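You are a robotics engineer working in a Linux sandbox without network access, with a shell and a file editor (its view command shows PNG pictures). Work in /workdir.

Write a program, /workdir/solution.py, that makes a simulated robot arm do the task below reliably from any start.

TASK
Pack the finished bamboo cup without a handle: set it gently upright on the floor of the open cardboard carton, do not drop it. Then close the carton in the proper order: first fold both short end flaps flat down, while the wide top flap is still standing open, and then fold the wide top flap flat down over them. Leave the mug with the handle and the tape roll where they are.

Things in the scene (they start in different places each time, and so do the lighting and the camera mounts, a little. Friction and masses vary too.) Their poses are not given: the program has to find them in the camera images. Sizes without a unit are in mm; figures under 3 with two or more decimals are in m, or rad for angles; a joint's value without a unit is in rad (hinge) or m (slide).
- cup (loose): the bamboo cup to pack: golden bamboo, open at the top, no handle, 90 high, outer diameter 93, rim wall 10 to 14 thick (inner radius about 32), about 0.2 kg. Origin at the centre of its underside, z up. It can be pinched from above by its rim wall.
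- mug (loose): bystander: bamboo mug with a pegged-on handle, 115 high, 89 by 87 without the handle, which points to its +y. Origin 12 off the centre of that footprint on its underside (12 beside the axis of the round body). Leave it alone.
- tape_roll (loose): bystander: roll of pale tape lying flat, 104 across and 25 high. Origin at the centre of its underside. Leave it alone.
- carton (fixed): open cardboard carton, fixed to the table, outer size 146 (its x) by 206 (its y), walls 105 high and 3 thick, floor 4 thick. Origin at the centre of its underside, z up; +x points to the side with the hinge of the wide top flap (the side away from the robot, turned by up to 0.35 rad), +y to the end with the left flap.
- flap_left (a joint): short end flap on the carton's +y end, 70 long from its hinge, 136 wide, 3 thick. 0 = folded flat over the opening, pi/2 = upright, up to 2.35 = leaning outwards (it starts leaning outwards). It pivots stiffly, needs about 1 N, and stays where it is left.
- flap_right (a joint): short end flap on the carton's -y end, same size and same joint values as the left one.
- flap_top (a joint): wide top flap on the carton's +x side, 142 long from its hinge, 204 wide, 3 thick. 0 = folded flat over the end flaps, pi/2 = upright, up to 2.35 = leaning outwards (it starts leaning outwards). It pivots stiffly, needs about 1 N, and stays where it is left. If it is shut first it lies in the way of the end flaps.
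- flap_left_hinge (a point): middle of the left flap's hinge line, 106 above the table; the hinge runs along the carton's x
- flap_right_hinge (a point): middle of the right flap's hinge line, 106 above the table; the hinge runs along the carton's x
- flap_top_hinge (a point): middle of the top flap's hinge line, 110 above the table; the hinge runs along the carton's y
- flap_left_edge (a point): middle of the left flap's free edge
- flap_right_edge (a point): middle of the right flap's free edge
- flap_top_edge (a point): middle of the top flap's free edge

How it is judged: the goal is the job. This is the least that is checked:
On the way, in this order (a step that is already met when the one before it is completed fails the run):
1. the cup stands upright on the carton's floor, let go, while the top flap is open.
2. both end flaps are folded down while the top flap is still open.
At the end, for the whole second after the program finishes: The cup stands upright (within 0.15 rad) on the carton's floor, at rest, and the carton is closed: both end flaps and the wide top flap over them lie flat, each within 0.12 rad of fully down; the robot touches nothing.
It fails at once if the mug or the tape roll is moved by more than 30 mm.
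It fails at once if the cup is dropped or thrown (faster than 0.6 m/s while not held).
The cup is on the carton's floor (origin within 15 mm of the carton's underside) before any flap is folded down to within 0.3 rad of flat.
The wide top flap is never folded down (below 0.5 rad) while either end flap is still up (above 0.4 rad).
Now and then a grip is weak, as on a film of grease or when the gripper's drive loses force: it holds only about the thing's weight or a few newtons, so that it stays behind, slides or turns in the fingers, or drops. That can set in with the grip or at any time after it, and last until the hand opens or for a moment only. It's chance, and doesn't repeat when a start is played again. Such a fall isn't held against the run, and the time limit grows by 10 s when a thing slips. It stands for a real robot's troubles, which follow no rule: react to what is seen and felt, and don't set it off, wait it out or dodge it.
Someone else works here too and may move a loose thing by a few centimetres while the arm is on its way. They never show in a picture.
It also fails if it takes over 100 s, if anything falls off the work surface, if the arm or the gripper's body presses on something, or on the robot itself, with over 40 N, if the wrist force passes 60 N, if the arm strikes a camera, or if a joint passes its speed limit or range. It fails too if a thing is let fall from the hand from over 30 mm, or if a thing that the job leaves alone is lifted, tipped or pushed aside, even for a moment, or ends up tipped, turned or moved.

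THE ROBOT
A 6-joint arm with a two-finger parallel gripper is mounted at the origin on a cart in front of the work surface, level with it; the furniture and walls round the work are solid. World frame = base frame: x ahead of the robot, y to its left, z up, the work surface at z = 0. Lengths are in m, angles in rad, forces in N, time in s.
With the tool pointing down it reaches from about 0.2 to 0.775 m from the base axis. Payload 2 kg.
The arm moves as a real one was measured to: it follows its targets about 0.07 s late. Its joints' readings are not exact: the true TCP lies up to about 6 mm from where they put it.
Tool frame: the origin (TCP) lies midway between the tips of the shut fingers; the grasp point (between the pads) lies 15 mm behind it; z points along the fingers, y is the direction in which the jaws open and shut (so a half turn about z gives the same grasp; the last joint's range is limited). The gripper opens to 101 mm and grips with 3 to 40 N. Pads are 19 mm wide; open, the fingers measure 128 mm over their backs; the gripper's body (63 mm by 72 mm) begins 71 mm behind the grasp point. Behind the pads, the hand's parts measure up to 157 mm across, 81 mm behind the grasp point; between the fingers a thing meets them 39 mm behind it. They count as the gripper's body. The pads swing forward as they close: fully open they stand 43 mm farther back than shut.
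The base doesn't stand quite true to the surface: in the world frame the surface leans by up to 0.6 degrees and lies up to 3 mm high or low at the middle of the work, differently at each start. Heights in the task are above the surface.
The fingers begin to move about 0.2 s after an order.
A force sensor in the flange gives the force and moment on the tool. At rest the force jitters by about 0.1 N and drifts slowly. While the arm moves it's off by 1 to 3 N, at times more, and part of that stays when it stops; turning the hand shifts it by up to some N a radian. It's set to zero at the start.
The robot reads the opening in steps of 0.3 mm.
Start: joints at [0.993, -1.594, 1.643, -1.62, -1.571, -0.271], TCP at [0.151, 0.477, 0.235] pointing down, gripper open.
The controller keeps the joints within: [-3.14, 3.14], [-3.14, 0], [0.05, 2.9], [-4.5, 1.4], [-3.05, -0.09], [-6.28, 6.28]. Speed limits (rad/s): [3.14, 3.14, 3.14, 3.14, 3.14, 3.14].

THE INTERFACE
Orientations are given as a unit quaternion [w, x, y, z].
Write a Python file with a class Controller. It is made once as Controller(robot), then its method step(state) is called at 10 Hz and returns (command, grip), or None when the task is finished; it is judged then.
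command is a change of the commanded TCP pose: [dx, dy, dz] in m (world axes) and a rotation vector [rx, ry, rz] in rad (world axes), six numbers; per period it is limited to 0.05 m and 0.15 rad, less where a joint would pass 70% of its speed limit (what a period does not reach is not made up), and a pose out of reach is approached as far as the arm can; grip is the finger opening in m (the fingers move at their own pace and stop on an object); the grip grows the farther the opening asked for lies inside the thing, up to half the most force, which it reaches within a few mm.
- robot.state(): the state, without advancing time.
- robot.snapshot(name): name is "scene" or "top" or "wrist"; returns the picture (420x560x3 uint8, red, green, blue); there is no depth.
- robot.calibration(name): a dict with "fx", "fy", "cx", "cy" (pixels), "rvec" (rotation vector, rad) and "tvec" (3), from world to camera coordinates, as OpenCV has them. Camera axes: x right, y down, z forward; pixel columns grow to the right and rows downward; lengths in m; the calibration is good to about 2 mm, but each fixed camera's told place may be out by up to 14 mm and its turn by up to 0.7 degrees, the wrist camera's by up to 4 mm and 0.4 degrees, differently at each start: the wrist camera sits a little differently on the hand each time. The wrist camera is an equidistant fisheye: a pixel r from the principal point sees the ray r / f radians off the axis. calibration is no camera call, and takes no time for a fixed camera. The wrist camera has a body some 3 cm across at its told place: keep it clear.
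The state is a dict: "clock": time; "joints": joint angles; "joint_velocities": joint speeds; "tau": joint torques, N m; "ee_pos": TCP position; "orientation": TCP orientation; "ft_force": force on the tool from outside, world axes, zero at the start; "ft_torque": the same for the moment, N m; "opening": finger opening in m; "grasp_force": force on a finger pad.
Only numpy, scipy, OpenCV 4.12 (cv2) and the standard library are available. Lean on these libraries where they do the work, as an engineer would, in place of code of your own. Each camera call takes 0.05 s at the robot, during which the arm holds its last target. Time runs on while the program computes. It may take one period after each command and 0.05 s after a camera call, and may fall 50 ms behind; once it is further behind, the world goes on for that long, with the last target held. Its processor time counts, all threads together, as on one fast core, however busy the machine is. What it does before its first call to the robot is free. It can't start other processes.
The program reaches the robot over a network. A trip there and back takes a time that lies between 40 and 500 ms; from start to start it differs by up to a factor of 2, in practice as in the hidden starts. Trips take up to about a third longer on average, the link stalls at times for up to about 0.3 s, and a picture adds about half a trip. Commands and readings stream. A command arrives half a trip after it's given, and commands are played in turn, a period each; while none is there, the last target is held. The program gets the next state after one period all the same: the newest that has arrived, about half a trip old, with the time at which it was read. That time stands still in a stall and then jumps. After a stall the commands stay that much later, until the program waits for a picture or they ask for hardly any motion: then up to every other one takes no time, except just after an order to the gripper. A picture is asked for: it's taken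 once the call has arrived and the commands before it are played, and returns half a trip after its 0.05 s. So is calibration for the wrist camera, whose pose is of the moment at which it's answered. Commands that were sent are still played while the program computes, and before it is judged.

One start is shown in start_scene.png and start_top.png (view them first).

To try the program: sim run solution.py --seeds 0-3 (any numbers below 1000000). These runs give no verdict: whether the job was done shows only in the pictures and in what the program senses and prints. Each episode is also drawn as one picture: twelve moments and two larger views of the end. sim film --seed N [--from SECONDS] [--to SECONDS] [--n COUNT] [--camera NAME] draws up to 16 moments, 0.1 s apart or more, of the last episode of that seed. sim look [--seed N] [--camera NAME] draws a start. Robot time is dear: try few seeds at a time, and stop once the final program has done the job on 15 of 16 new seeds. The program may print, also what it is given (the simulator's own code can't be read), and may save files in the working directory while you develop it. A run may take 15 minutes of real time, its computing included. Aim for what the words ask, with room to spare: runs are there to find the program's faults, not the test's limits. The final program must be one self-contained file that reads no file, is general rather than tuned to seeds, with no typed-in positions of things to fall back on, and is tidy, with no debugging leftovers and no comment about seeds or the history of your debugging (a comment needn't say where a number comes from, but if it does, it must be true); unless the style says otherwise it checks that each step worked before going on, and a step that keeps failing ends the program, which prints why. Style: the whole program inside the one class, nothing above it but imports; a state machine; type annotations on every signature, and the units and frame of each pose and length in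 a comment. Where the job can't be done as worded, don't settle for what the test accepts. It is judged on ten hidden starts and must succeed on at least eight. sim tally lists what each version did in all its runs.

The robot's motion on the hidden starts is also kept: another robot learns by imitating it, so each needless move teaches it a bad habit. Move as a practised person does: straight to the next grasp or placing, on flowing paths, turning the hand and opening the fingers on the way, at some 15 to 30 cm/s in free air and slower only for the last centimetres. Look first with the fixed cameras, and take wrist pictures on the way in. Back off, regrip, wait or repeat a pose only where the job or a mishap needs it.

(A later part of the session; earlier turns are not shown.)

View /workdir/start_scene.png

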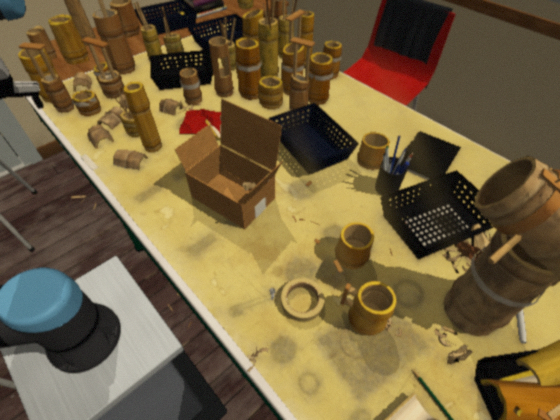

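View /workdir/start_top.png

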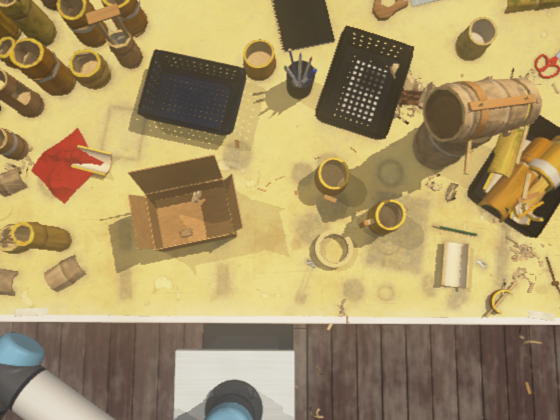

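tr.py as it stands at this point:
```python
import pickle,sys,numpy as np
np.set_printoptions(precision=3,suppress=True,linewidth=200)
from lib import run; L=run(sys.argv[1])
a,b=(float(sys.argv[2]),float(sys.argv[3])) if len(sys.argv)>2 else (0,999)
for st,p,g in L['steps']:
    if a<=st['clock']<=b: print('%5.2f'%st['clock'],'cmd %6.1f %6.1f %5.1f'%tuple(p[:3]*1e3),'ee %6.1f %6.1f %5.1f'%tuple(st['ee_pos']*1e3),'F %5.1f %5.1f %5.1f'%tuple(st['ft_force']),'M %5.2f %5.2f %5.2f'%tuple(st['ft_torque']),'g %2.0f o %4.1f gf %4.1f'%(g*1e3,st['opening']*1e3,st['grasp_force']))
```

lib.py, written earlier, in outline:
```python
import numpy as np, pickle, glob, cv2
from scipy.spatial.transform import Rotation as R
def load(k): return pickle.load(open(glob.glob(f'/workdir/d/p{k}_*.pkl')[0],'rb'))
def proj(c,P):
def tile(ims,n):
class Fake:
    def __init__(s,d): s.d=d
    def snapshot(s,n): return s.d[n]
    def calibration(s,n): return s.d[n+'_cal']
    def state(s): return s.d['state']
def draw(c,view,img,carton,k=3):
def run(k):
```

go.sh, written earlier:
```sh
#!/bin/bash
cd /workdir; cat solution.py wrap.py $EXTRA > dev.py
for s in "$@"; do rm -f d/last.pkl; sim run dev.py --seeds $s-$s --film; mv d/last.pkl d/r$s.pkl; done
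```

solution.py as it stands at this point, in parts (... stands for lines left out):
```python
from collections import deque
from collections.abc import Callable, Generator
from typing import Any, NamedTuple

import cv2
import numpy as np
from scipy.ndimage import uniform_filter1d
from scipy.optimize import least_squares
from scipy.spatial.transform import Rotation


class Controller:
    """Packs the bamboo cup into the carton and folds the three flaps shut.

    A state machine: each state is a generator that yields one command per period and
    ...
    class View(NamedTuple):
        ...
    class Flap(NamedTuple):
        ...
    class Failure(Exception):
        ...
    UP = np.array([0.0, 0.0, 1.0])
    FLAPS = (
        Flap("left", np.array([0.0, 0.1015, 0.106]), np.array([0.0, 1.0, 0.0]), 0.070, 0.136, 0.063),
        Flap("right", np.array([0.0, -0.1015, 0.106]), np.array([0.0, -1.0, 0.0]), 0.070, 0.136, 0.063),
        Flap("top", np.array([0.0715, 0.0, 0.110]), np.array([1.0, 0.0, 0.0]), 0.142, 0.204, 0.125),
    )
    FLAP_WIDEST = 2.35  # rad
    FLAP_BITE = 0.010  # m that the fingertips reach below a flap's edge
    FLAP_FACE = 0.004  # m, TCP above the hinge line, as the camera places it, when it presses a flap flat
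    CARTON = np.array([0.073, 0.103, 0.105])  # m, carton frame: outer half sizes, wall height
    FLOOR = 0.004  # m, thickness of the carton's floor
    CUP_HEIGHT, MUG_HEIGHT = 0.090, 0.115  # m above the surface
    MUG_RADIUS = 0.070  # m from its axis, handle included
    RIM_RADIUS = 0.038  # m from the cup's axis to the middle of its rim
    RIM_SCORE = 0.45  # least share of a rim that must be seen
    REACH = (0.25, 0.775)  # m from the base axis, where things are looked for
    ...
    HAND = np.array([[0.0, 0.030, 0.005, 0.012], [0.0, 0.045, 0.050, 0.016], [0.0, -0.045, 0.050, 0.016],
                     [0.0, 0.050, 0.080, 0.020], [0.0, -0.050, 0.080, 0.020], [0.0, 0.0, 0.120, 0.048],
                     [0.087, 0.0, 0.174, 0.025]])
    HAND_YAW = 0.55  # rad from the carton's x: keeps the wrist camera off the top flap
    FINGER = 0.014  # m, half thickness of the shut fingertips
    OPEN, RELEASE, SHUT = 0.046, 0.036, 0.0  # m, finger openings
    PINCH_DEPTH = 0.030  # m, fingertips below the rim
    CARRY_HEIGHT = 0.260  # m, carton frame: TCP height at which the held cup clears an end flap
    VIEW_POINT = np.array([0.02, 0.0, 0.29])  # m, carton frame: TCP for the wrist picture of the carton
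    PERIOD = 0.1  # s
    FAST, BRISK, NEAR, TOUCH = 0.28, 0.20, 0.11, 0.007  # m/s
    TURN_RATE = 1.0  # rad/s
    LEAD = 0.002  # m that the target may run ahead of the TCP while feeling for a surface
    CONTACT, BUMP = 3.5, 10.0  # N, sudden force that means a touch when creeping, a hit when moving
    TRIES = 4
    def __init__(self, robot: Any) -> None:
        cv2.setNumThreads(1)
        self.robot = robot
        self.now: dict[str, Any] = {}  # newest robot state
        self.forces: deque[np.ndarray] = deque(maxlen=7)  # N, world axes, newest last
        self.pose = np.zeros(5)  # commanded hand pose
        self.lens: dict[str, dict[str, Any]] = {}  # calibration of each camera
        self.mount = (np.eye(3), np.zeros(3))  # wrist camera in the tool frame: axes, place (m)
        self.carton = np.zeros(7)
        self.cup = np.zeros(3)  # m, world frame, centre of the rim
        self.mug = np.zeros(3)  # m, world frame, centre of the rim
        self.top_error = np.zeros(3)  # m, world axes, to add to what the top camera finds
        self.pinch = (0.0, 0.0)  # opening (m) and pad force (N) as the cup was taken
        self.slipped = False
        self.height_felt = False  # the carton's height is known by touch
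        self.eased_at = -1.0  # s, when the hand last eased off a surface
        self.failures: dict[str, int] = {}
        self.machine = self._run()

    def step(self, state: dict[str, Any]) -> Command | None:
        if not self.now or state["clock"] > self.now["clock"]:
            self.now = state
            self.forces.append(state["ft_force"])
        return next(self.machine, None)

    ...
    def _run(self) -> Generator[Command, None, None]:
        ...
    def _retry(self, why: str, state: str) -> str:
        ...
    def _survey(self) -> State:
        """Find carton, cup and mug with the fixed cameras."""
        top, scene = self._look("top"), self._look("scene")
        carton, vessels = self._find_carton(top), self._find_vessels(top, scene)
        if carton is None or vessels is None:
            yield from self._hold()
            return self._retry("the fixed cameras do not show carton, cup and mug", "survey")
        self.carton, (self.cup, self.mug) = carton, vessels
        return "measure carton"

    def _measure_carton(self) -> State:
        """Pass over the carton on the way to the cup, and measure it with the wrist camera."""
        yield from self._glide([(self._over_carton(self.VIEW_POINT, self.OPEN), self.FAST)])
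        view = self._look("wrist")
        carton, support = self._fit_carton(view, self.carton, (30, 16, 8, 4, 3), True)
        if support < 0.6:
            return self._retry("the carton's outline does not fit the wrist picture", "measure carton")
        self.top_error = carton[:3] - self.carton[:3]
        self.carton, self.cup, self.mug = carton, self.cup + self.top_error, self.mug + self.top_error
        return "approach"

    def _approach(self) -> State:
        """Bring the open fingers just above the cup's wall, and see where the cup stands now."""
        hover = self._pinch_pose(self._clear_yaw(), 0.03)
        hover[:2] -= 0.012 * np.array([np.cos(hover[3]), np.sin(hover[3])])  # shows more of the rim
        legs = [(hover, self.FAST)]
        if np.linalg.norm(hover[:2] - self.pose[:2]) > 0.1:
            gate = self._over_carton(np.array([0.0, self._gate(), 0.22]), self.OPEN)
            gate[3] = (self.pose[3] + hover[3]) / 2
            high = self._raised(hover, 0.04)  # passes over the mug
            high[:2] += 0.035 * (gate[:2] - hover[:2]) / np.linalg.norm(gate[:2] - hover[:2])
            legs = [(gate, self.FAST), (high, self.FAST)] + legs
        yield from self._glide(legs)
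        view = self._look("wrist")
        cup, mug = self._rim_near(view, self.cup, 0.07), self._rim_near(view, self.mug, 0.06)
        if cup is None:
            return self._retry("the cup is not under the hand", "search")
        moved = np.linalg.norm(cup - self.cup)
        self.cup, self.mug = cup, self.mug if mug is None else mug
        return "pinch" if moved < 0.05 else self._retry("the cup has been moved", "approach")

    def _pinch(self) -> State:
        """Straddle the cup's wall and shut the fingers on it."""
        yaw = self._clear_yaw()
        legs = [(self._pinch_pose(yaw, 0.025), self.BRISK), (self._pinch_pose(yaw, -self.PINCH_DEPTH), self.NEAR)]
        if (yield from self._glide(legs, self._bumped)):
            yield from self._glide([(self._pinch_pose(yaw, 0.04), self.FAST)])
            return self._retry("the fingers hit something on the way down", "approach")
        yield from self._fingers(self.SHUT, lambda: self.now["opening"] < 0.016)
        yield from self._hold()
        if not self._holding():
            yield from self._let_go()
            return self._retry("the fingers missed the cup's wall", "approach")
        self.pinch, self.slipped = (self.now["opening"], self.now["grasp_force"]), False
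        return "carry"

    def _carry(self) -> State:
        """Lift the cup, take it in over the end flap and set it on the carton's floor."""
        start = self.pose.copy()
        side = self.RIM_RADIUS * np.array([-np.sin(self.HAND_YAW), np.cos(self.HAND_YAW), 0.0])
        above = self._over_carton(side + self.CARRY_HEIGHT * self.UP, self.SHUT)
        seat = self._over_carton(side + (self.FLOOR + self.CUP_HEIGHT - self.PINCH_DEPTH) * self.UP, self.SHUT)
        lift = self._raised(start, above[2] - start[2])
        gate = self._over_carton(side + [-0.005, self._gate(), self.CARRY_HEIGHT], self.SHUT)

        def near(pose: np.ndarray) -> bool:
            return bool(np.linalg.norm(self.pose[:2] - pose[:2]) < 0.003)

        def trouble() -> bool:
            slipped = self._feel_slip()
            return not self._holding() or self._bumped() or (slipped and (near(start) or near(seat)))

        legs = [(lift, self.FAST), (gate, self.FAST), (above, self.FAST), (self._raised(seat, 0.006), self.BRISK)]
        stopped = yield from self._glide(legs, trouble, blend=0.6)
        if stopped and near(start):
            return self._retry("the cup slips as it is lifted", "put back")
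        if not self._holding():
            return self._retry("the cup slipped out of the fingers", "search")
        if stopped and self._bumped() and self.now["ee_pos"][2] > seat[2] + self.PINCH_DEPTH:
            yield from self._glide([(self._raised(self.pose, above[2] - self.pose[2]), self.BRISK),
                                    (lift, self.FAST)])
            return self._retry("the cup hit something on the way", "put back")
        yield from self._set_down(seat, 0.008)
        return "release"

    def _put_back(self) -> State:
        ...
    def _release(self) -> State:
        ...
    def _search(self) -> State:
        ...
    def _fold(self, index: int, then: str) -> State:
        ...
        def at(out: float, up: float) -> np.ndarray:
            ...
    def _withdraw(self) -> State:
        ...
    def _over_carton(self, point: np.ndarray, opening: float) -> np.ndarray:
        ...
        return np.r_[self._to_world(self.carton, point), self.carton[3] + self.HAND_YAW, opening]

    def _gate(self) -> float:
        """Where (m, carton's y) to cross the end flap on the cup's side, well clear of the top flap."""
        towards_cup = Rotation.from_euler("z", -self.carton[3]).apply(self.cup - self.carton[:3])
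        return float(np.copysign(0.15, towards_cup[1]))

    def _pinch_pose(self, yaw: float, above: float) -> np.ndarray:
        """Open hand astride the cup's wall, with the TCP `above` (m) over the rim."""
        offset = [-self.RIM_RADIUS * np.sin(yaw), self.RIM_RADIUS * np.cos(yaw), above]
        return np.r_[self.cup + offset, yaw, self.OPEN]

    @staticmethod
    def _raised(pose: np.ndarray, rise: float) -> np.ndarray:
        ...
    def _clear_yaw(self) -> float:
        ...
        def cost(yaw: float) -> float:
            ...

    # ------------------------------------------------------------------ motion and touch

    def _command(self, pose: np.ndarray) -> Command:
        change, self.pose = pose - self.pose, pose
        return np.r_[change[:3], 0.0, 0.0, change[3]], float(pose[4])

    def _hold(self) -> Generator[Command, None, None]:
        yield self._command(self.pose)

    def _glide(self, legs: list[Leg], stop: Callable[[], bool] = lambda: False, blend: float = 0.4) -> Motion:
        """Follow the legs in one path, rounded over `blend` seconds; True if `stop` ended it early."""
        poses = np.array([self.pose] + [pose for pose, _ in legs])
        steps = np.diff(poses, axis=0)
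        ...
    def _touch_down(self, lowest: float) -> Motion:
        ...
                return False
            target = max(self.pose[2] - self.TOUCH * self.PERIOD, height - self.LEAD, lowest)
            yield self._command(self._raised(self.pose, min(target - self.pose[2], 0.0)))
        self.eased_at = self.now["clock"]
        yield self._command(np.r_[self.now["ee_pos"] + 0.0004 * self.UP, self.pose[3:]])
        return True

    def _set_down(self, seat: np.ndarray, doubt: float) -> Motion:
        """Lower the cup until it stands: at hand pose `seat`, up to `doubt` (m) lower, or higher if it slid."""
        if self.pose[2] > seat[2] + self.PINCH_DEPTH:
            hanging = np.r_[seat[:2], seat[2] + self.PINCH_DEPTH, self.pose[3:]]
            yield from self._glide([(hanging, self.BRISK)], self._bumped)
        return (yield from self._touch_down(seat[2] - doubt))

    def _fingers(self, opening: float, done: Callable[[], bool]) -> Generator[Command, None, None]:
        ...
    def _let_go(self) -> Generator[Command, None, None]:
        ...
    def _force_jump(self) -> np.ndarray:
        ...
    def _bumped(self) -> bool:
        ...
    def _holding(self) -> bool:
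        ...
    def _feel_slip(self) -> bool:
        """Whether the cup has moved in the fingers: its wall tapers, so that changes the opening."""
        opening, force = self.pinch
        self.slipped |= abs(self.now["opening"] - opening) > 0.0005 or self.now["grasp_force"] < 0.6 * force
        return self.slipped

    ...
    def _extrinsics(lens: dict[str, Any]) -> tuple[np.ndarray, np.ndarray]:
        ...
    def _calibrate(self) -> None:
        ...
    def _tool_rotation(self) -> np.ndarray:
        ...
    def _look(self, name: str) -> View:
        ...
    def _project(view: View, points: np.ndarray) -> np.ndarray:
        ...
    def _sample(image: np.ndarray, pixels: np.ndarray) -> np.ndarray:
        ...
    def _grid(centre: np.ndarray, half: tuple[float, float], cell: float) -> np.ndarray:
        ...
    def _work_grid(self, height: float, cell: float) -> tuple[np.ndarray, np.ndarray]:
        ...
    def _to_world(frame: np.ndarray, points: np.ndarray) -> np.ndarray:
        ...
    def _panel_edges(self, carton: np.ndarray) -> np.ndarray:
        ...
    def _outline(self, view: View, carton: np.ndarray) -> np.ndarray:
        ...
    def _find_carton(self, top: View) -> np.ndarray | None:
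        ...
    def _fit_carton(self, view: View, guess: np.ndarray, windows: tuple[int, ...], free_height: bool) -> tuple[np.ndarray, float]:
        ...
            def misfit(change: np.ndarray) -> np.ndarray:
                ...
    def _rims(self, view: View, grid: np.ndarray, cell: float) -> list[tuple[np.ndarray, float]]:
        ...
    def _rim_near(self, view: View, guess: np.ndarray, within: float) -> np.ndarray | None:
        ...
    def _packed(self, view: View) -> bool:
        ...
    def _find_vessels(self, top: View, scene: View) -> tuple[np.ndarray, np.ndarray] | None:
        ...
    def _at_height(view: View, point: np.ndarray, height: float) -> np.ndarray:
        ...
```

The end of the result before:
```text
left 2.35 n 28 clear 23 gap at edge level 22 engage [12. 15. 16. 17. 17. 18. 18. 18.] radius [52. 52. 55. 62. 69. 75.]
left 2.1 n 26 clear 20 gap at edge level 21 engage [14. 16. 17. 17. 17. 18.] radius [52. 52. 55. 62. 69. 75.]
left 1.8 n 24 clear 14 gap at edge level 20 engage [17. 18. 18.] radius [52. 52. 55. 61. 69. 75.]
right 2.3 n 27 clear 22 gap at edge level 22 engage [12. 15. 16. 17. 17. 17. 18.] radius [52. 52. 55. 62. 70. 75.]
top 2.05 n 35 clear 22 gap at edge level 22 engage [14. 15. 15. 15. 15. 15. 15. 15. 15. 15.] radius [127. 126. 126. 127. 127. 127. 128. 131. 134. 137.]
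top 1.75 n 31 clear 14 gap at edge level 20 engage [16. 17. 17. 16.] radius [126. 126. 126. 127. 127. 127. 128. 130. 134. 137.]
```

```bash
cd /workdir; sed -i 's/change\[3\]\], float(pose\[4\])/change[3]], max(float(pose[4]), 0.0)/' solution.py
mk(){ cat > $1 <<E
_Dev = Controller
class Controller(_Dev):
    left = 4; armed = False; on = False
    def _carry(s):
        s.armed = True; s.z0 = s.pose[2]
        return (yield from super()._carry())
    def step(s, st):
        out = super().step(st)
        if out is not None and s.armed and s.left and (s.on or ($2)):
            s.on = True; s.left -= 1; return out[0], 0.016
        return out
E
}
mk f1.py "True"; mk f2.py "s.pose[2]>s.z0+0.02"; mk f3.py "np.linalg.norm(s.pose[:2]-s.carton[:2])<0.045 and s.pose[2]<0.16"
./go.sh 4; EXTRA=f1.py ./go.sh 10;  EXTRA=f2.py ./go.sh 11; EXTRA=f3.py ./go.sh 12
```

```text
seed 4: ran (25.06 s, 0.31 s of it while the program computed)
  peaks (forces smoothed over 0.04 s; joint_speed as a share of its limit): {'wrist_N': 19.69, 'joint_speed': 0.27}
  printed:
      0.0 s  survey
      0.0 s  measure carton
               fit [ 0.526  0.067 -0.004 -0.327  2.3    1.917  1.915] [ 0.012 -0.003 -0.004 -0.021 -0.052  0.11   0.014] 0.87
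      3.2 s  approach
               rims [([-2.0, -8.0], 0.73)]
               rims [([-3.0, -12.0], 0.62)]
      5.3 s  pinch
      7.0 s  carry
               touch True creep mm 6.9 in 1.4 s
     11.9 s  release
               rims [([2.0, -0.0], 0.7)]
     12.5 s  fold left
               touch True creep mm 1.1 in 0.6 s
     15.8 s  fold right
               touch True creep mm 1.8 in 0.7 s
     18.8 s  fold top
               touch True creep mm 2.5 in 0.8 s
     22.8 s  withdraw
               fit [ 0.528  0.067  0.006 -0.321  0.     0.    -0.012] [ 0.001 -0.     0.006  0.006  0.     0.    -0.012] 0.96
    done: the cup is packed and the carton is closed
seed 4 drawn, picture: /workdir/pics/film_26_4.png
1 run
seed 10: ran (27.99 s, 0.23 s of it while the program computed)
  peaks (forces smoothed over 0.04 s; joint_speed as a share of its limit): {'wrist_N': 17.31, 'joint_speed': 0.27}
  printed:
      0.0 s  survey
      0.0 s  measure carton
               fit [ 0.525  0.038 -0.001 -0.281  1.876  2.28   1.804] [-0.002 -0.006 -0.001 -0.032 -0.01   0.023  0.   ] 0.9
      3.4 s  approach
               yaw change -0.20
               rims [([2.0, -2.0], 0.75)]
               rims [([-1.0, 4.0], 0.65)]
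      5.2 s  pinch
      7.0 s  carry
             the cup slips as it is lifted
      7.2 s  put back
      7.5 s  approach
               rims [([-2.0, 5.0], 0.75)]
               rims [([-4.0, -2.0], 0.73)]
      8.3 s  pinch
     10.0 s  carry
               touch True creep mm 4.2 in 1.0 s
     14.5 s  release
               rims [([-1.0, 2.0], 0.7)]
     15.1 s  fold left
               touch True creep mm 4.5 in 1.1 s
     18.5 s  fold right
               touch True creep mm 2.4 in 0.8 s
     21.9 s  fold top
               touch True creep mm 1.9 in 0.7 s
     25.6 s  withdraw
               fit [ 0.525  0.039  0.006 -0.275  0.     0.    -0.006] [ 0.001  0.     0.007  0.006  0.     0.    -0.006] 0.98
    done: the cup is packed and the carton is closed
seed 10 drawn, picture: /workdir/pics/film_27_10.png
1 run
seed 11: ran (30.51 s, 0.47 s of it while the program computed)
  peaks (forces smoothed over 0.04 s; joint_speed as a share of its limit): {'wrist_N': 17.27, 'joint_speed': 0.26}
  printed:
      0.0 s  survey
      0.0 s  measure carton
               fit [ 0.458  0.062 -0.008 -0.368  2.231  2.148  2.004] [ 0.015 -0.007 -0.008 -0.042  0.041  0.066  0.006] 0.93
      3.3 s  approach
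               yaw change -0.20
               rims [([-4.0, -0.0], 0.77)]
               rims [([1.0, 3.0], 0.74)]
      5.7 s  pinch
      7.5 s  carry
             the cup slips as it is lifted
      8.1 s  put back
      8.4 s  approach
               rims [([-6.0, 15.0], 0.76)]
               rims [([-1.0, 1.0], 0.73)]
      9.1 s  pinch
               yaw change -0.20
     11.0 s  carry
               touch True creep mm 8.2 in 1.6 s
     16.7 s  release
               rims [([-3.0, -2.0], 0.7)]
     17.3 s  fold left
               touch True creep mm 4.0 in 1.0 s
     20.9 s  fold right
               touch True creep mm 1.9 in 0.7 s
     24.1 s  fold top
               touch True creep mm 2.7 in 0.8 s
     28.2 s  withdraw
               fit [ 0.459  0.063  0.003 -0.362  0.     0.    -0.011] [ 0.001  0.001  0.01   0.006  0.     0.    -0.011] 0.98
    done: the cup is packed and the carton is closed
seed 11 drawn, picture: /workdir/pics/film_28_11.png
1 run
seed 12: ran (24.89 s, 0.23 s of it while the program computed)
  peaks (forces smoothed over 0.04 s; joint_speed as a share of its limit): {'wrist_N': 21.59, 'joint_speed': 0.26}
  printed:
      0.0 s  survey
      0.0 s  measure carton
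               fit [ 0.471  0.113 -0.001 -0.265  2.284  1.962  1.782] [-0.    -0.007 -0.001 -0.044 -0.11   0.099  0.027] 0.88
      3.0 s  approach
               rims [([1.0, -8.0], 0.78)]
               rims [([-2.0, -13.0], 0.61)]
      5.1 s  pinch
      6.8 s  carry
               touch True creep mm -0.1 in 0.4 s
     10.9 s  release
               rims [([8.0, 8.0], 0.73)]
     11.6 s  fold left
               touch True creep mm 7.4 in 1.5 s
     15.6 s  fold right
               touch True creep mm 1.8 in 0.7 s
     18.7 s  fold top
               touch True creep mm 3.2 in 0.9 s
     22.6 s  withdraw
               fit [ 0.472  0.112  0.008 -0.259  0.     0.    -0.013] [ 0.001 -0.001  0.013  0.006  0.     0.    -0.013] 0.98
    done: the cup is packed and the carton is closed
seed 12 drawn, picture: /workdir/pics/film_29_12.png
1 run
```

```bash
cd /workdir; python3 tr.py 12 9.6 11.3; python3 tr.py 11 7.4 9.2; sim film --seed 11 --from 7.5 --to 16.5 --n 16 --camera scene
```

View /workdir/pics/film_28_11.png

```text
 9.68 cmd  460.7  149.3 146.7 ee  460.7  149.2 195.4 F   0.7   0.8  -2.5 M  0.08 -0.01  0.01 g  0 o  9.5 gf 17.9
 9.78 cmd  460.7  149.3 127.1 ee  460.7  149.3 175.9 F   1.2   1.2  -2.5 M  0.04  0.00  0.01 g  0 o  9.5 gf 17.9
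 9.88 cmd  460.7  149.3 109.4 ee  460.7  149.3 156.3 F  -0.8   0.8  -1.6 M  0.04 -0.01  0.01 g  0 o  9.5 gf 17.9
 9.98 cmd  460.7  149.3 107.2 ee  460.7  149.3 136.6 F  -0.5   1.2  -1.1 M -0.08 -0.01  0.01 g  0 o 10.2 gf 10.4
10.08 cmd  460.7  149.3 103.3 ee  460.8  149.2 118.1 F   0.0   1.0   0.2 M -0.05 -0.02  0.02 g  0 o 15.9 gf  0.0
10.18 cmd  460.7  149.3  99.4 ee  460.2  149.2 108.0 F   0.0   1.3  -0.1 M -0.04  0.01  0.00 g  0 o 15.9 gf  0.0
10.28 cmd  460.7  149.3  95.5 ee  460.7  149.3 105.2 F  -0.1   1.5  -0.4 M -0.05 -0.01  0.00 g  0 o 15.9 gf  0.0
10.38 cmd  460.7  149.3  93.3 ee  460.7  149.3 101.3 F   0.0   1.2   1.0 M -0.02 -0.01  0.01 g  0 o 15.6 gf  0.0
10.48 cmd  460.7  149.3  93.3 ee  460.7  149.3  97.4 F  -0.3   1.3   0.6 M -0.04 -0.02  0.02 g  0 o  3.7 gf  0.0
10.58 cmd  460.7  149.3  92.6 ee  460.7  149.2  94.4 F   0.2   1.2   0.2 M -0.03  0.01  0.00 g  0 o  0.0 gf  0.0
10.68 cmd  460.7  149.3  91.9 ee  460.7  149.3  93.3 F  -0.0   1.5   1.4 M  0.03  0.06  0.00 g  0 o  0.0 gf  0.4
10.78 cmd  460.8  149.3  93.4 ee  460.8  149.3  93.0 F  -1.0   1.9   4.3 M  0.24  0.29  0.01 g  0 o  0.0 gf  1.8
10.88 cmd  460.8  149.3  93.4 ee  461.0  149.5  92.7 F  -2.9   2.7  10.2 M  0.66  0.81  0.03 g 36 o  0.0 gf  4.9
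10.98 cmd  460.8  149.3  93.4 ee  460.9  149.5  93.0 F  -0.9   1.4   2.8 M  0.10  0.23  0.02 g 36 o  0.0 gf  1.0
11.08 cmd  460.8  149.3  93.4 ee  460.9  149.3  93.5 F  -0.3   1.3   0.3 M -0.05 -0.00  0.00 g 36 o -0.0 gf  0.0
11.18 cmd  460.8  149.3  93.4 ee  460.8  149.3  93.5 F  -0.4   1.0   0.1 M -0.05 -0.01  0.02 g 36 o  0.3 gf  0.0
11.28 cmd  460.8  149.3  93.4 ee  460.8  149.3  93.4 F  -0.4   1.1   0.3 M -0.04 -0.01  0.02 g 36 o 12.5 gf  0.0
 7.42 cmd  499.3 -376.1  52.4 ee  499.4 -376.0  52.4 F  -2.5   2.9   4.7 M  0.65  0.15  0.01 g  0 o  8.8 gf 17.9
 7.52 cmd  499.3 -376.1  54.4 ee  499.4 -376.1  52.5 F  -1.7   1.5   2.1 M  0.21  0.00  0.02 g  0 o  8.8 gf 18.8
 7.62 cmd  499.3 -376.1  61.0 ee  499.4 -376.1  52.5 F  -1.6   1.6   1.9 M  0.21  0.00  0.01 g  0 o  8.8 gf 18.8
 7.72 cmd  499.3 -376.1  72.2 ee  499.3 -375.9  53.2 F  -1.6   1.8  -1.5 M  0.08  0.01  0.02 g  0 o  8.8 gf 18.2
 7.82 cmd  499.3 -376.1  88.1 ee  499.2 -375.8  57.3 F  -1.4   1.5  -1.7 M  0.07  0.01  0.02 g  0 o  8.8 gf 18.2
 7.92 cmd  499.3 -376.1 108.5 ee  499.1 -375.8  66.1 F  -2.3   1.3  -3.5 M  0.06 -0.00  0.02 g  0 o  8.8 gf 18.2
 8.02 cmd  499.3 -376.1 133.6 ee  499.2 -375.9  79.7 F  -2.1   1.8  -2.4 M  0.06 -0.00  0.02 g  0 o  8.8 gf 18.2
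 8.12 cmd  499.3 -376.1 133.6 ee  499.2 -375.9  97.8 F  -1.8   1.1  -1.8 M  0.01  0.04  0.01 g  0 o  9.5 gf 10.6
 8.22 cmd  499.3 -376.1 133.6 ee  499.4 -376.1 120.8 F  -1.5   1.2   1.0 M -0.01 -0.03  0.01 g  0 o 15.9 gf  0.0
 8.32 cmd  499.3 -376.1 133.6 ee  499.9 -376.6 134.4 F  -1.4   1.1   1.1 M -0.00 -0.01  0.02 g 46 o 15.9 gf  0.0
 8.42 cmd  497.7 -376.1 130.8 ee  499.4 -376.1 133.9 F  -1.8   1.2  -0.1 M  0.00  0.00  0.02 g 46 o 15.9 gf  0.0
 8.52 cmd  494.8 -376.2 125.6 ee  499.4 -376.1 133.7 F  -1.8   1.1  -0.2 M  0.00 -0.00  0.02 g 46 o 15.6 gf  0.0
 8.62 cmd  491.9 -376.2 120.5 ee  498.6 -376.1 132.2 F  -1.7   1.2   0.7 M  0.01 -0.01  0.02 g 46 o  5.1 gf  0.0
 8.72 cmd  489.0 -376.3 115.3 ee  496.4 -376.2 128.2 F  -1.8   1.7   0.4 M  0.01 -0.00  0.02 g 46 o 16.9 gf  0.0
 8.82 cmd  487.4 -376.3 112.4 ee  493.4 -376.2 123.0 F  -1.5   1.1   1.0 M  0.00 -0.00  0.01 g 46 o 29.8 gf  0.0
 8.92 cmd  488.0 -375.6 112.2 ee  490.4 -376.3 117.8 F  -1.5   0.7   1.1 M  0.01 -0.00  0.01 g 46 o 42.4 gf  0.0
 9.20 cmd  490.2 -373.3 111.4 ee  487.3 -376.4 112.4 F  -1.3   1.1   0.6 M  0.00 -0.01  0.02 g 46 o 46.1 gf  0.0
picture: /workdir/pics/part_2_11.png
```

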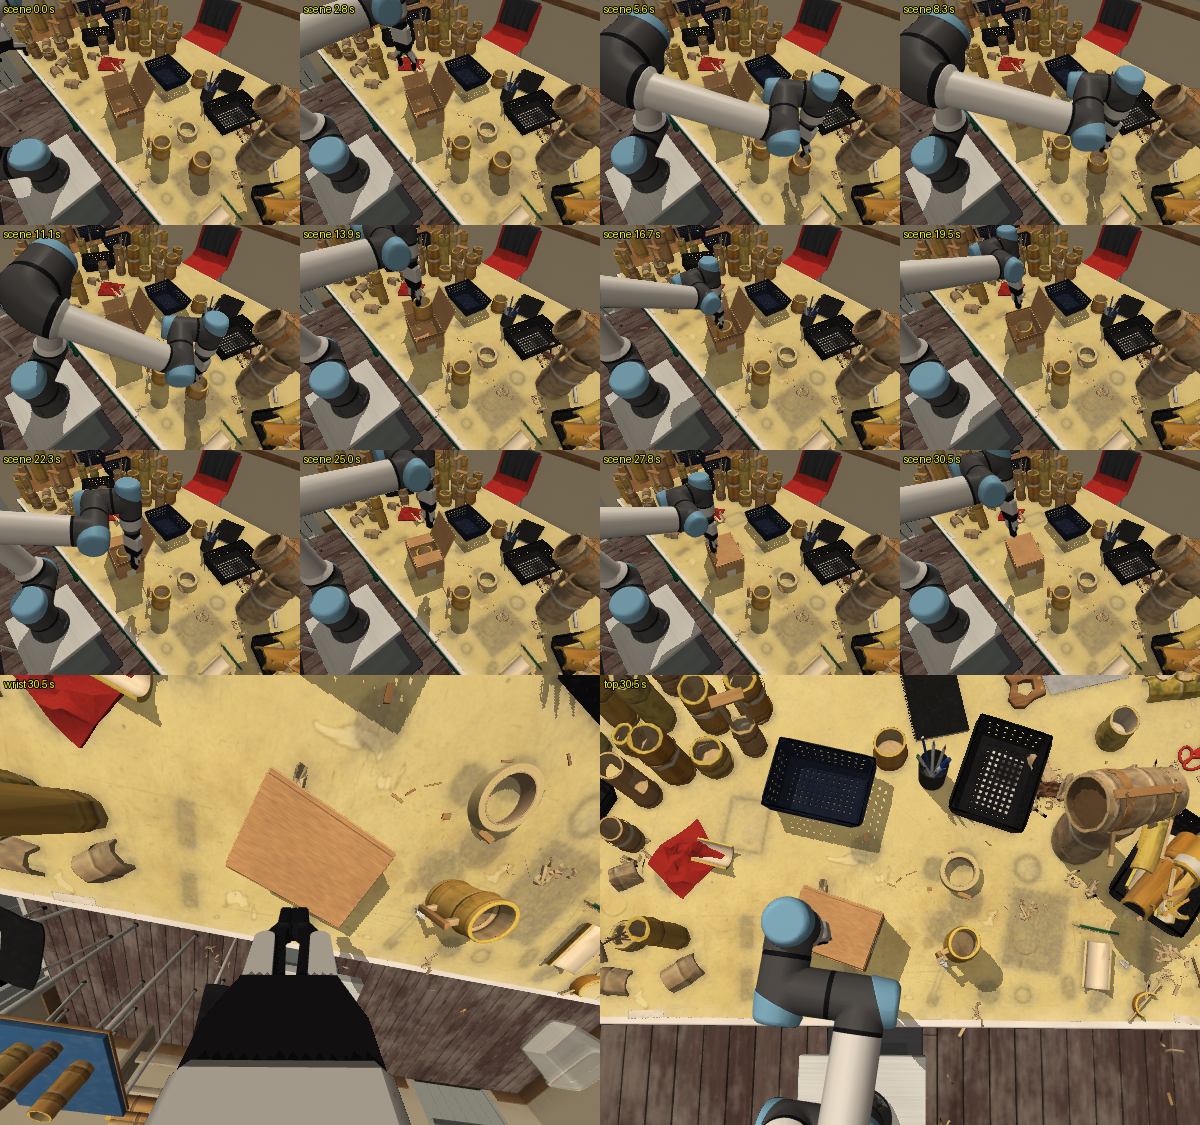

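```bash
cd /workdir; python3 - <<'E'
s=open('solution.py').read()
def rep(a,b):
    global s
    assert s.count(a)==1,(a,s.count(a)); s=s.replace(a,b)
rep('''(high, self.FAST)] + legs
''','''(high, self.FAST)] + legs
        elif self.pose[2] < hover[2]:
            legs.insert(0, (self._raised(self.pose, hover[2] - self.pose[2]), self.BRISK))
''')
rep('''self.BRISK)], self._bumped)
        return (yield from self._touch_down(seat[2] - doubt))''','''self.BRISK)], lambda: self._bumped() or not self._holding())
        if self._holding():
            yield from self._touch_down(seat[2] - doubt)''')
rep("doubt: float) -> Motion","doubt: float) -> Generator[Command, None, None]")
rep("_set_down(seat, 0.008)","_set_down(seat, 0.010)")
open('solution.py','w').write(s)
E
sed 's/s.pose\[2\]>s.z0+0.02/s.pose[2]>s.z0+0.10/' f2.py > f4.py; sed 's/s.pose\[2\]>s.z0+0.02/s.pose[2]>s.z0+0.19/' f2.py > f5.py; sed 's/<0.045 and s.pose\[2\]<0.16/<0.05/' f3.py > f6.py
EXTRA=f4.py ./go.sh 13;  EXTRA=f5.py ./go.sh 7; EXTRA=f6.py ./go.sh 14
```

```text
seed 13: ran (13.21 s, 0.31 s of it while the program computed)
  peaks (forces smoothed over 0.04 s; joint_speed as a share of its limit): {'wrist_N': 3.29, 'joint_speed': 0.23}; upsets: ['cup was moved 32 mm at 4.4 s']
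  printed:
      0.0 s  survey
      0.0 s  measure carton
               fit [ 0.523  0.099  0.001 -0.205  2.217  2.061  1.803] [-0.01  -0.016  0.001 -0.03  -0.02  -0.008 -0.001] 0.98
      3.2 s  approach
               rims [([-20.0, -23.0], 0.68)]
               rims []
      5.3 s  pinch
      7.1 s  carry
             the cup slipped out of the fingers
      8.1 s  search
               fit [ 0.523  0.102  0.001 -0.201  2.218  2.056  1.801] [-0.     0.003 -0.     0.004  0.001 -0.005 -0.001] 0.97
               rims []
    stopped in 'search': the cup stands upright neither in the carton nor on the table
seed 13 drawn, picture: /workdir/pics/film_30_13.png
1 run
seed 7: ran (19.07 s, 0.11 s of it while the program computed)
  peaks (forces smoothed over 0.04 s; joint_speed as a share of its limit): {'wrist_N': 3.21, 'joint_speed': 0.21}
  printed:
      0.0 s  survey
      0.0 s  measure carton
               fit [ 0.499  0.105  0.001 -0.225  2.14   2.387  1.797] [-0.003 -0.003  0.001 -0.042  0.014  0.082  0.023] 0.93
      3.1 s  approach
               rims [([-3.0, 0.0], 0.7)]
               rims []
      5.6 s  pinch
      7.3 s  carry
             the cup slips as it is lifted
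      7.5 s  put back
               touch False creep mm 8.8 in 1.4 s
      9.5 s  approach
               rims [([-2.0, 1.0], 0.72)]
               rims []
     10.5 s  pinch
     12.4 s  carry
             the cup slipped out of the fingers
     14.0 s  search
               fit [ 0.498  0.108  0.001 -0.222  2.142  2.367  1.797] [-0.001  0.003  0.     0.003  0.002 -0.02  -0.   ] 0.89
               rims []
    stopped in 'search': the cup stands upright neither in the carton nor on the table
seed 7 drawn, picture: /workdir/pics/film_31_7.png
1 run
seed 14: ran (23.78 s, 0.28 s of it while the program computed)
  peaks (forces smoothed over 0.04 s; joint_speed as a share of its limit): {'wrist_N': 19.17, 'joint_speed': 0.27}
  printed:
      0.0 s  survey
      0.0 s  measure carton
               fit [ 0.515  0.051 -0.001  0.216  2.308  1.961  1.858] [ 0.002 -0.019 -0.001 -0.045 -0.005  0.007  0.005] 0.97
      3.4 s  approach
               rims [([-4.0, -2.0], 0.72)]
               rims []
      5.3 s  pinch
      7.0 s  carry
             the cup slipped out of the fingers
      9.2 s  search
               fit [ 0.516  0.053 -0.001  0.218  2.3    1.964  1.856] [ 0.001  0.002 -0.     0.002 -0.008  0.002 -0.002] 0.93
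               rims [([17.0, -2.0], 0.78)]
     10.2 s  fold left
               touch True creep mm 7.8 in 1.6 s
     14.3 s  fold right
               touch True creep mm 1.5 in 0.7 s
     17.4 s  fold top
               touch True creep mm 2.9 in 0.9 s
     21.4 s  withdraw
               fit [ 0.517  0.053  0.007  0.221  0.     0.    -0.007] [ 0.001  0.002  0.011  0.004  0.     0.    -0.007] 0.96
    done: the cup is packed and the carton is closed
seed 14 drawn, picture: /workdir/pics/film_32_14.png
1 run
```

```bash
cd /workdir; python3 -c "
from lib import *
ims=[]
for k in (13,7):
  c,V=views(k); ims+=[cv2.resize(v[2][...,::-1],None,fx=1.2,fy=1.2) for v in V[-3:]]
cv2.imwrite('m.png',tile(ims,3))"; python3 tr.py 7 7 9
```

View /workdir/m.png

```text
 7.02 cmd  473.9 -368.8  60.7 ee  473.9 -368.8  60.8 F   0.2  -2.1   0.3 M -0.04 -0.01 -0.02 g  0 o 35.6 gf  0.0
 7.12 cmd  473.9 -368.8  60.7 ee  473.9 -368.9  60.8 F   0.2  -2.2   0.2 M -0.04  0.00 -0.02 g  0 o 23.1 gf  0.0
 7.22 cmd  473.9 -368.8  60.7 ee  473.9 -368.8  60.7 F   0.1  -2.1   0.4 M -0.04 -0.01 -0.01 g  0 o 10.2 gf  0.0
 7.32 cmd  473.9 -368.8  62.9 ee  473.9 -368.9  60.8 F   0.4  -2.4   0.5 M -0.14 -0.03 -0.02 g  0 o  6.8 gf 16.4
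 7.42 cmd  473.9 -368.8  69.5 ee  473.9 -368.9  60.8 F   0.0  -2.4   0.5 M -0.12 -0.02 -0.01 g  0 o  6.8 gf 16.4
 7.52 cmd  473.9 -368.8  69.5 ee  473.8 -368.8  61.4 F  -0.0  -2.3  -0.0 M -0.13 -0.03 -0.01 g  0 o  7.5 gf  5.2
 7.62 cmd  473.9 -368.8  69.5 ee  473.8 -368.7  65.0 F   0.6  -1.8  -0.6 M -0.11 -0.05 -0.00 g  0 o  7.5 gf  4.3
 7.72 cmd  473.9 -368.8  68.8 ee  474.1 -369.0  69.6 F   0.2  -2.3   0.2 M -0.14 -0.03 -0.01 g  0 o  6.8 gf  4.2
 7.82 cmd  473.9 -368.8  68.1 ee  474.0 -368.9  69.7 F   0.2  -1.8   0.3 M -0.12 -0.04 -0.01 g  0 o  6.8 gf  4.1
 7.92 cmd  473.9 -368.8  67.4 ee  474.0 -368.9  69.4 F  -0.0  -2.0   0.8 M -0.09 -0.02 -0.01 g  0 o  6.8 gf  4.4
 8.02 cmd  473.9 -368.8  66.7 ee  474.0 -368.9  68.7 F   0.0  -2.1   1.2 M -0.06 -0.01 -0.02 g  0 o  6.8 gf  5.1
 8.12 cmd  473.9 -368.8  66.0 ee  473.9 -368.9  68.0 F  -0.2  -2.0   0.7 M -0.06 -0.01 -0.02 g  0 o  6.8 gf  4.9
 8.22 cmd  473.9 -368.8  65.3 ee  474.0 -368.9  67.3 F   0.1  -2.4   0.7 M -0.07 -0.01 -0.02 g  0 o  7.1 gf  4.6
 8.32 cmd  473.9 -368.8  64.6 ee  474.0 -368.9  66.6 F  -0.3  -2.4   0.8 M -0.05 -0.01 -0.02 g  0 o  7.1 gf  4.7
 8.42 cmd  473.9 -368.8  63.9 ee  474.0 -368.9  65.9 F   0.1  -1.9   1.0 M -0.04 -0.01 -0.02 g  0 o  7.1 gf  4.7
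 8.52 cmd  473.9 -368.8  63.2 ee  473.9 -368.9  65.2 F   0.1  -2.3   1.3 M -0.03 -0.00 -0.03 g  0 o  7.5 gf  4.7
 8.62 cmd  473.9 -368.8  62.5 ee  473.9 -368.9  64.5 F   0.0  -2.1   1.5 M -0.01  0.02 -0.03 g  0 o  7.5 gf  4.7
 8.72 cmd  473.9 -368.8  61.8 ee  473.9 -368.9  63.8 F   0.1  -2.3   1.0 M -0.01  0.03 -0.02 g  0 o  7.5 gf  4.7
 8.82 cmd  473.9 -368.8  61.1 ee  473.9 -368.9  63.1 F  -0.1  -1.9   1.2 M  0.01  0.05 -0.03 g  0 o  7.5 gf  4.7
 8.92 cmd  473.9 -368.8  60.7 ee  473.9 -368.9  62.4 F   0.1  -2.2   0.9 M  0.02  0.06 -0.02 g  0 o  7.8 gf  4.7
```

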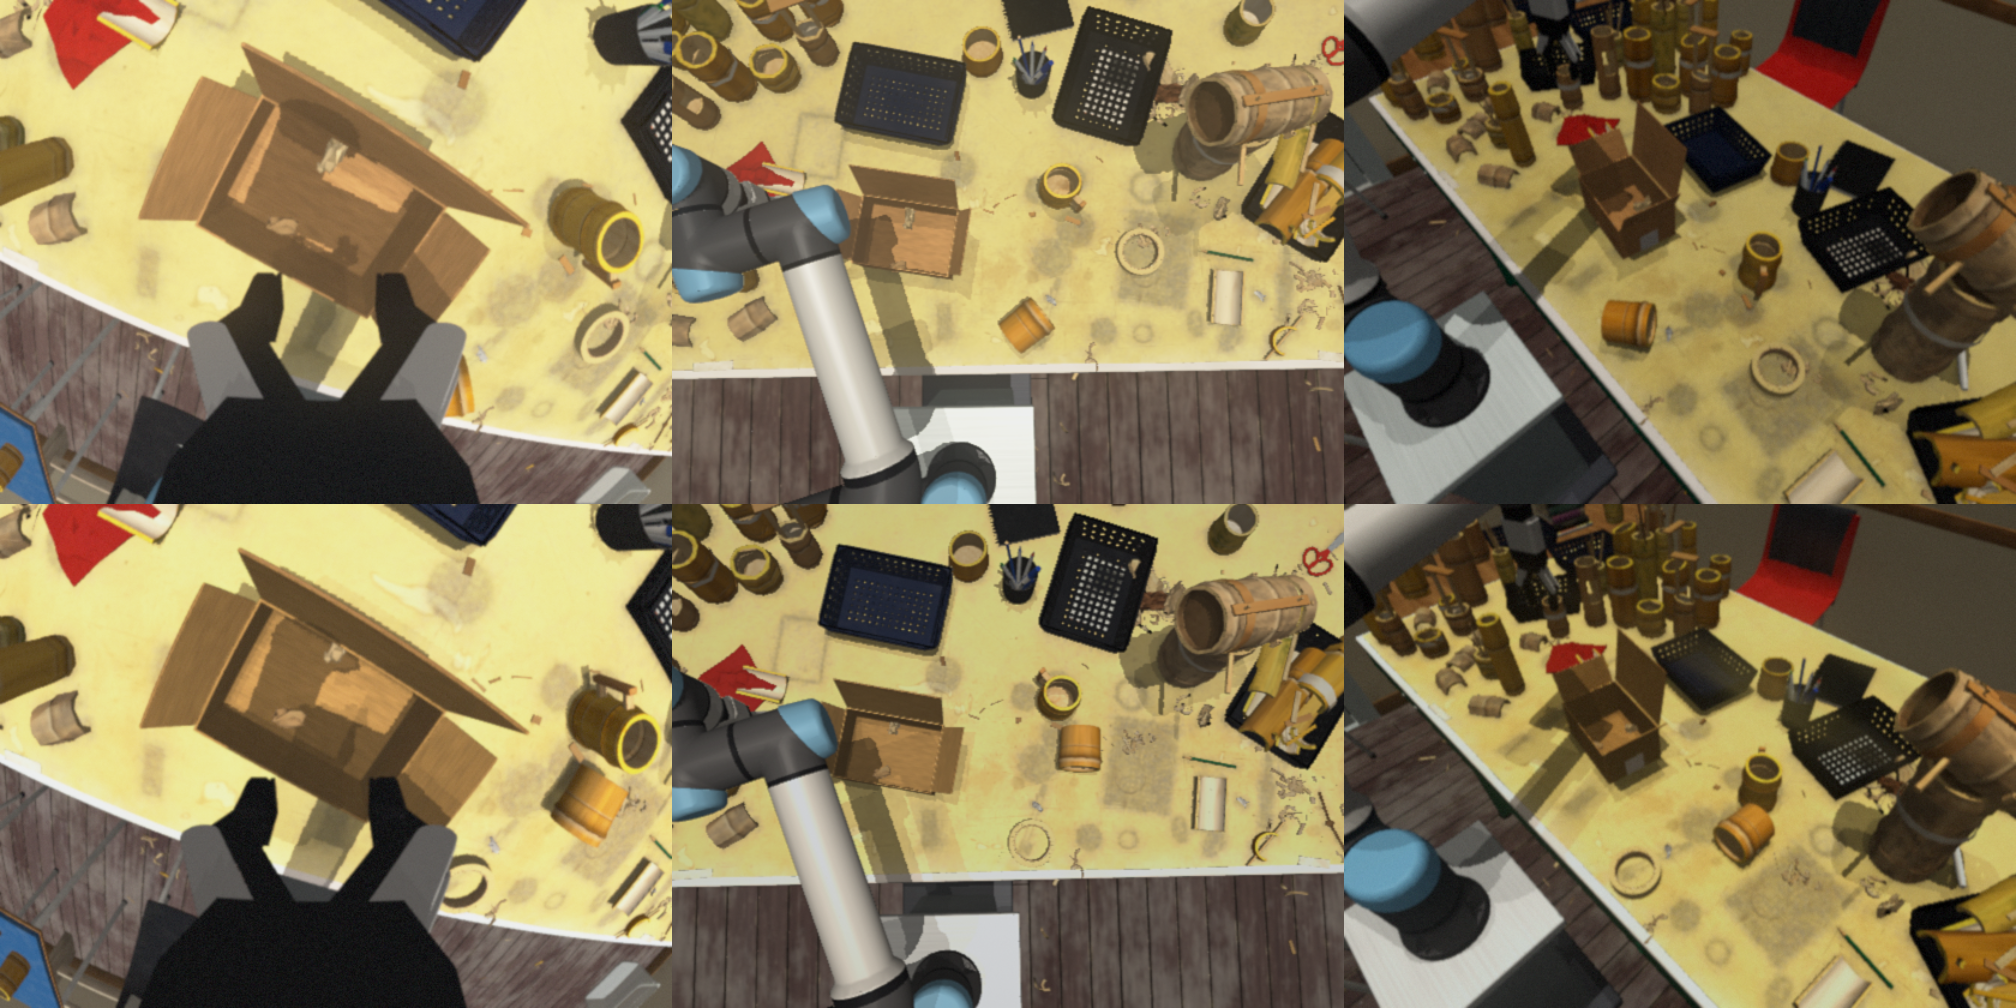

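```bash
cd /workdir; python3 - <<'E'
s=open('solution.py').read()
def rep(a,b):
    global s
    assert s.count(a)==1,(a,s.count(a)); s=s.replace(a,b)
a=s.index("        legs = [(hover, self.FAST)]");b=s.index('        view = self._look("wrist")\n        cup, mug')
s=s[:a]+'''        yield from self._glide([(pose, self.FAST) for pose in (*self._way_in(hover), hover)])
'''+s[b:]
a=s.index("    def _gate");b=s.index("    def _pinch_pose")
s=s[:a]+'''    def _way_in(self, hover: np.ndarray) -> list[np.ndarray]:
        """Hand poses to pass towards `hover`: level until clear of the flaps, then down over the mug."""
        distance = np.linalg.norm(hover[:2] - self.pose[:2])
        if distance < 0.1:
            return [self._raised(self.pose, max(hover[2] - self.pose[2], 0.0))]
        line = np.linspace(self.pose, hover, 30)
        edges = self._panel_edges(self.carton).reshape(-1, 3)
        by_carton = cdist(line[:, :2], edges[:, :2]).min(axis=1) < 0.08
        last = max(np.flatnonzero(by_carton), default=0)
        clear, low = line[last].copy(), line[max(last, 29 - int(29 * 0.035 / distance))].copy()
        clear[2], low[2] = self.pose[2] - 0.01, hover[2] + 0.04
        return [clear, low]

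    def _gate(self) -> np.ndarray:
        """Point (m, carton frame) before the end flap that the cup passes, so as to miss the top flap."""
        x, y, _ = Rotation.from_euler("z", -self.carton[3]).apply(self.cup - self.carton[:3])
        return np.array([min(x * 0.19 / max(abs(y), 0.19), 0.0), np.copysign(0.19, y), 0.0])

'''+s[b:]
rep("side + [-0.005, self._gate(), self.CARRY_HEIGHT]","side + self._gate() + self.CARRY_HEIGHT * self.UP")
rep("from scipy.spatial.transform","from scipy.spatial.distance import cdist\nfrom scipy.spatial.transform")
rep('+ 8.0\n','+ 12.0\n')
rep('''        yield from self._fingers(self.SHUT, lambda: self.now["opening"] < 0.016)
        yield from self._hold()
''','''        yield from self._fingers(self.SHUT, lambda: self.now["opening"] < 0.016 and self.fingers_still)
''')
rep('''self.pinch, self.slipped = (self.now["opening"], self.now["grasp_force"]), False''','''self.wall, self.slipped = self.now["opening"], False''')
rep("self.pinch = (0.0, 0.0)  # opening (m) and pad force (N) as the cup was taken","self.wall = 0.0  # m, finger opening as the cup was taken")
rep('''        opening, force = self.pinch
        self.slipped |= abs(self.now["opening"] - opening) > 0.0005 or self.now["grasp_force"] < 0.6 * force''','''        self.slipped |= abs(self.now["opening"] - self.wall) > 0.0005 or self.now["grasp_force"] < self.FIRM''')
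rep('''Whether the cup has moved in the fingers: its wall tapers, so that changes the opening.''','''Whether the grip has gone slack or the cup has slid: its wall tapers, so the opening changes.''')
rep("    TRIES =","    FIRM = 10.0  # N, least pad force of a sound grip\n    TRIES =")
rep('''            self.now = state
''','''            self.fingers_still = bool(self.now) and abs(state["opening"] - self.now["opening"]) < 0.0005
            self.now = state
''')
rep("        self.pose = np.zeros(5)","        self.fingers_still = False\n        self.pose = np.zeros(5)")
rep('''        yield from self._hold()
        yield from self._hold()
''','''        yield from self._hold(2)  # the readings catch up with the arm
''')
rep('''    def _hold(self) -> Generator[Command, None, None]:
        yield self._command(self.pose)''','''    def _hold(self, periods: int) -> Generator[Command, None, None]:
        for _ in range(periods):
            yield self._command(self.pose)''')
rep("self._hold()\n","self._hold(1)\n")
open('solution.py','w').write(s)
E
cat > t8.py <<'E'
import numpy as np
from scipy.spatial import cKDTree
from solution import Controller
np.set_printoptions(precision=3,suppress=True,linewidth=200)
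rng=np.random.default_rng(0);slots=np.array([[.6,-.245],[.43,-.24],[.49,-.395]]);out=[]
def dense(c):
    E=c._panel_edges(c.carton)[:,:,0];u=np.linspace(0,1,45)[:,None,None];v=u.transpose(1,0,2)
    return np.vstack([(p[0]+u*(p[1]-p[0])+v*(p[3]-p[0])).reshape(-1,3) for p in E[1:]])
def mugd(P,m): return np.hypot(np.maximum(np.linalg.norm(P[:,:2]-m[:2],axis=1)-.07,0),np.maximum(P[:,2]-.115,0))
class Stop(Exception): pass
for i in range(500):
    c=Controller(None);c.carton=np.r_[rng.uniform(.44,.54),rng.uniform(.02,.13),0,rng.uniform(-.35,.35),rng.uniform(1.8,2.35,2),rng.uniform(1.72,2.05)]
    a,b=rng.permutation(3)[:2];c.cup=np.r_[slots[a]+rng.uniform(-.03,.03,2),.09];c.mug=np.r_[slots[b]+rng.uniform(-.025,.025,2),.115]
    if np.linalg.norm((c.cup-c.mug)[:2])<.135: continue
    T=cKDTree(dense(c));c.pose=c._over_carton(c.VIEW_POINT,c.OPEN);y0=c.pose[3]
    c._look=lambda n:None;true=c.cup+np.r_[rng.uniform(-.022,.022,2),0]*(rng.random()<.5)
    if np.linalg.norm((true-c.mug)[:2])<.125: continue
    c._rim_near=lambda v,g,w: true if g[2]<.1 else None
    c._bumped=lambda:False;c._holding=lambda:True;c._feel_slip=lambda:False;c.now=dict(opening=.009);c.fingers_still=True
    c._set_down=lambda *a: iter(())
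    r=[]
    for st in (c._approach,c._pinch,c._carry):
        P=[c.pose]+[c.pose for _ in st()];P=np.array(P);P=np.vstack([P,(P[1:]+P[:-1])/2])
        H=c.HAND.copy()
        H=np.vstack([H,H[0]*[1,-1,1,1]])
        if st==c._carry:
            H[:,1]*=np.where(H[:,2]<.01,.4,.65);t=np.linspace(0,6.28,24)
            H=np.vstack([H]+[np.c_[.047*np.cos(t),.047*np.sin(t)-.038,t*0+z,t*0] for z in (-.06,-.03,0,.03)])
        B=np.vstack([c._to_world(p,H[:,:3]) for p in P]);R=np.tile(H[:,3],len(P))
        r+=[(T.query(B)[0]-R).min(),(mugd(B,c.mug)-R).min()]
        if st==c._pinch: dy=c.pose[3]-y0
    out.append(np.r_[np.array(r)*1e3,dy,c.carton[:4],c.cup[:2]])
out=np.array(out);print(len(out),'approach c/m, pinch c/m, carry c/m, dyaw');print(np.percentile(out[:,:7],[0,1,5,50,95,100],axis=0).round(1))
for j in (0,2,4): print(out[out[:,j].argsort()[:3]])
E
python3 t8.py
```

```text
462 approach c/m, pinch c/m, carry c/m, dyaw
[[  8.   17.7  19.   17.7  12.1  10.8  -0.8]
 [ 21.3  20.   21.5  20.1  12.4  18.9  -0.8]
 [ 36.3  31.6  37.7  24.5  13.9  23.9  -0.2]
 [ 70.   84.3 111.4  71.5  24.5  58.1   0. ]
 [ 99.2 126.8 264.4 116.7  24.5  98.4   0.4]
 [104.5 157.8 325.7 142.5  24.5 130.1   0.8]]
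[[  8.031 142.536  23.013 142.536  24.505 130.102  -0.2     0.494   0.027   0.     -0.317   0.618  -0.213]
 [ 14.807  78.392  43.345  62.875  24.501  46.445   0.      0.441   0.03    0.     -0.245   0.59   -0.248]
 [ 16.427 133.056  29.    133.056  17.703 116.392  -0.4     0.497   0.034   0.     -0.313   0.578  -0.212]]
[[ 57.994 119.41   19.011 117.051  19.011  97.715   0.      0.442   0.046   0.      0.259   0.439  -0.205]
 [ 48.402  87.968  19.172  43.084  24.506  18.948   0.      0.449   0.039   0.      0.175   0.475  -0.219]
 [ 25.207 127.421  19.981 120.55   24.5    99.12    0.      0.465   0.037   0.     -0.118   0.585  -0.217]]
[[ 60.501 103.872 101.15   87.847  12.111  69.475   0.      0.534   0.099   0.      0.009   0.426  -0.229]
 [ 50.715 103.773 136.092 100.875  12.165  79.145   0.      0.455   0.096   0.      0.18    0.606  -0.237]
 [ 43.678  20.041 110.551  18.949  12.286  23.759   0.      0.491   0.092   0.     -0.115   0.58   -0.282]]
```

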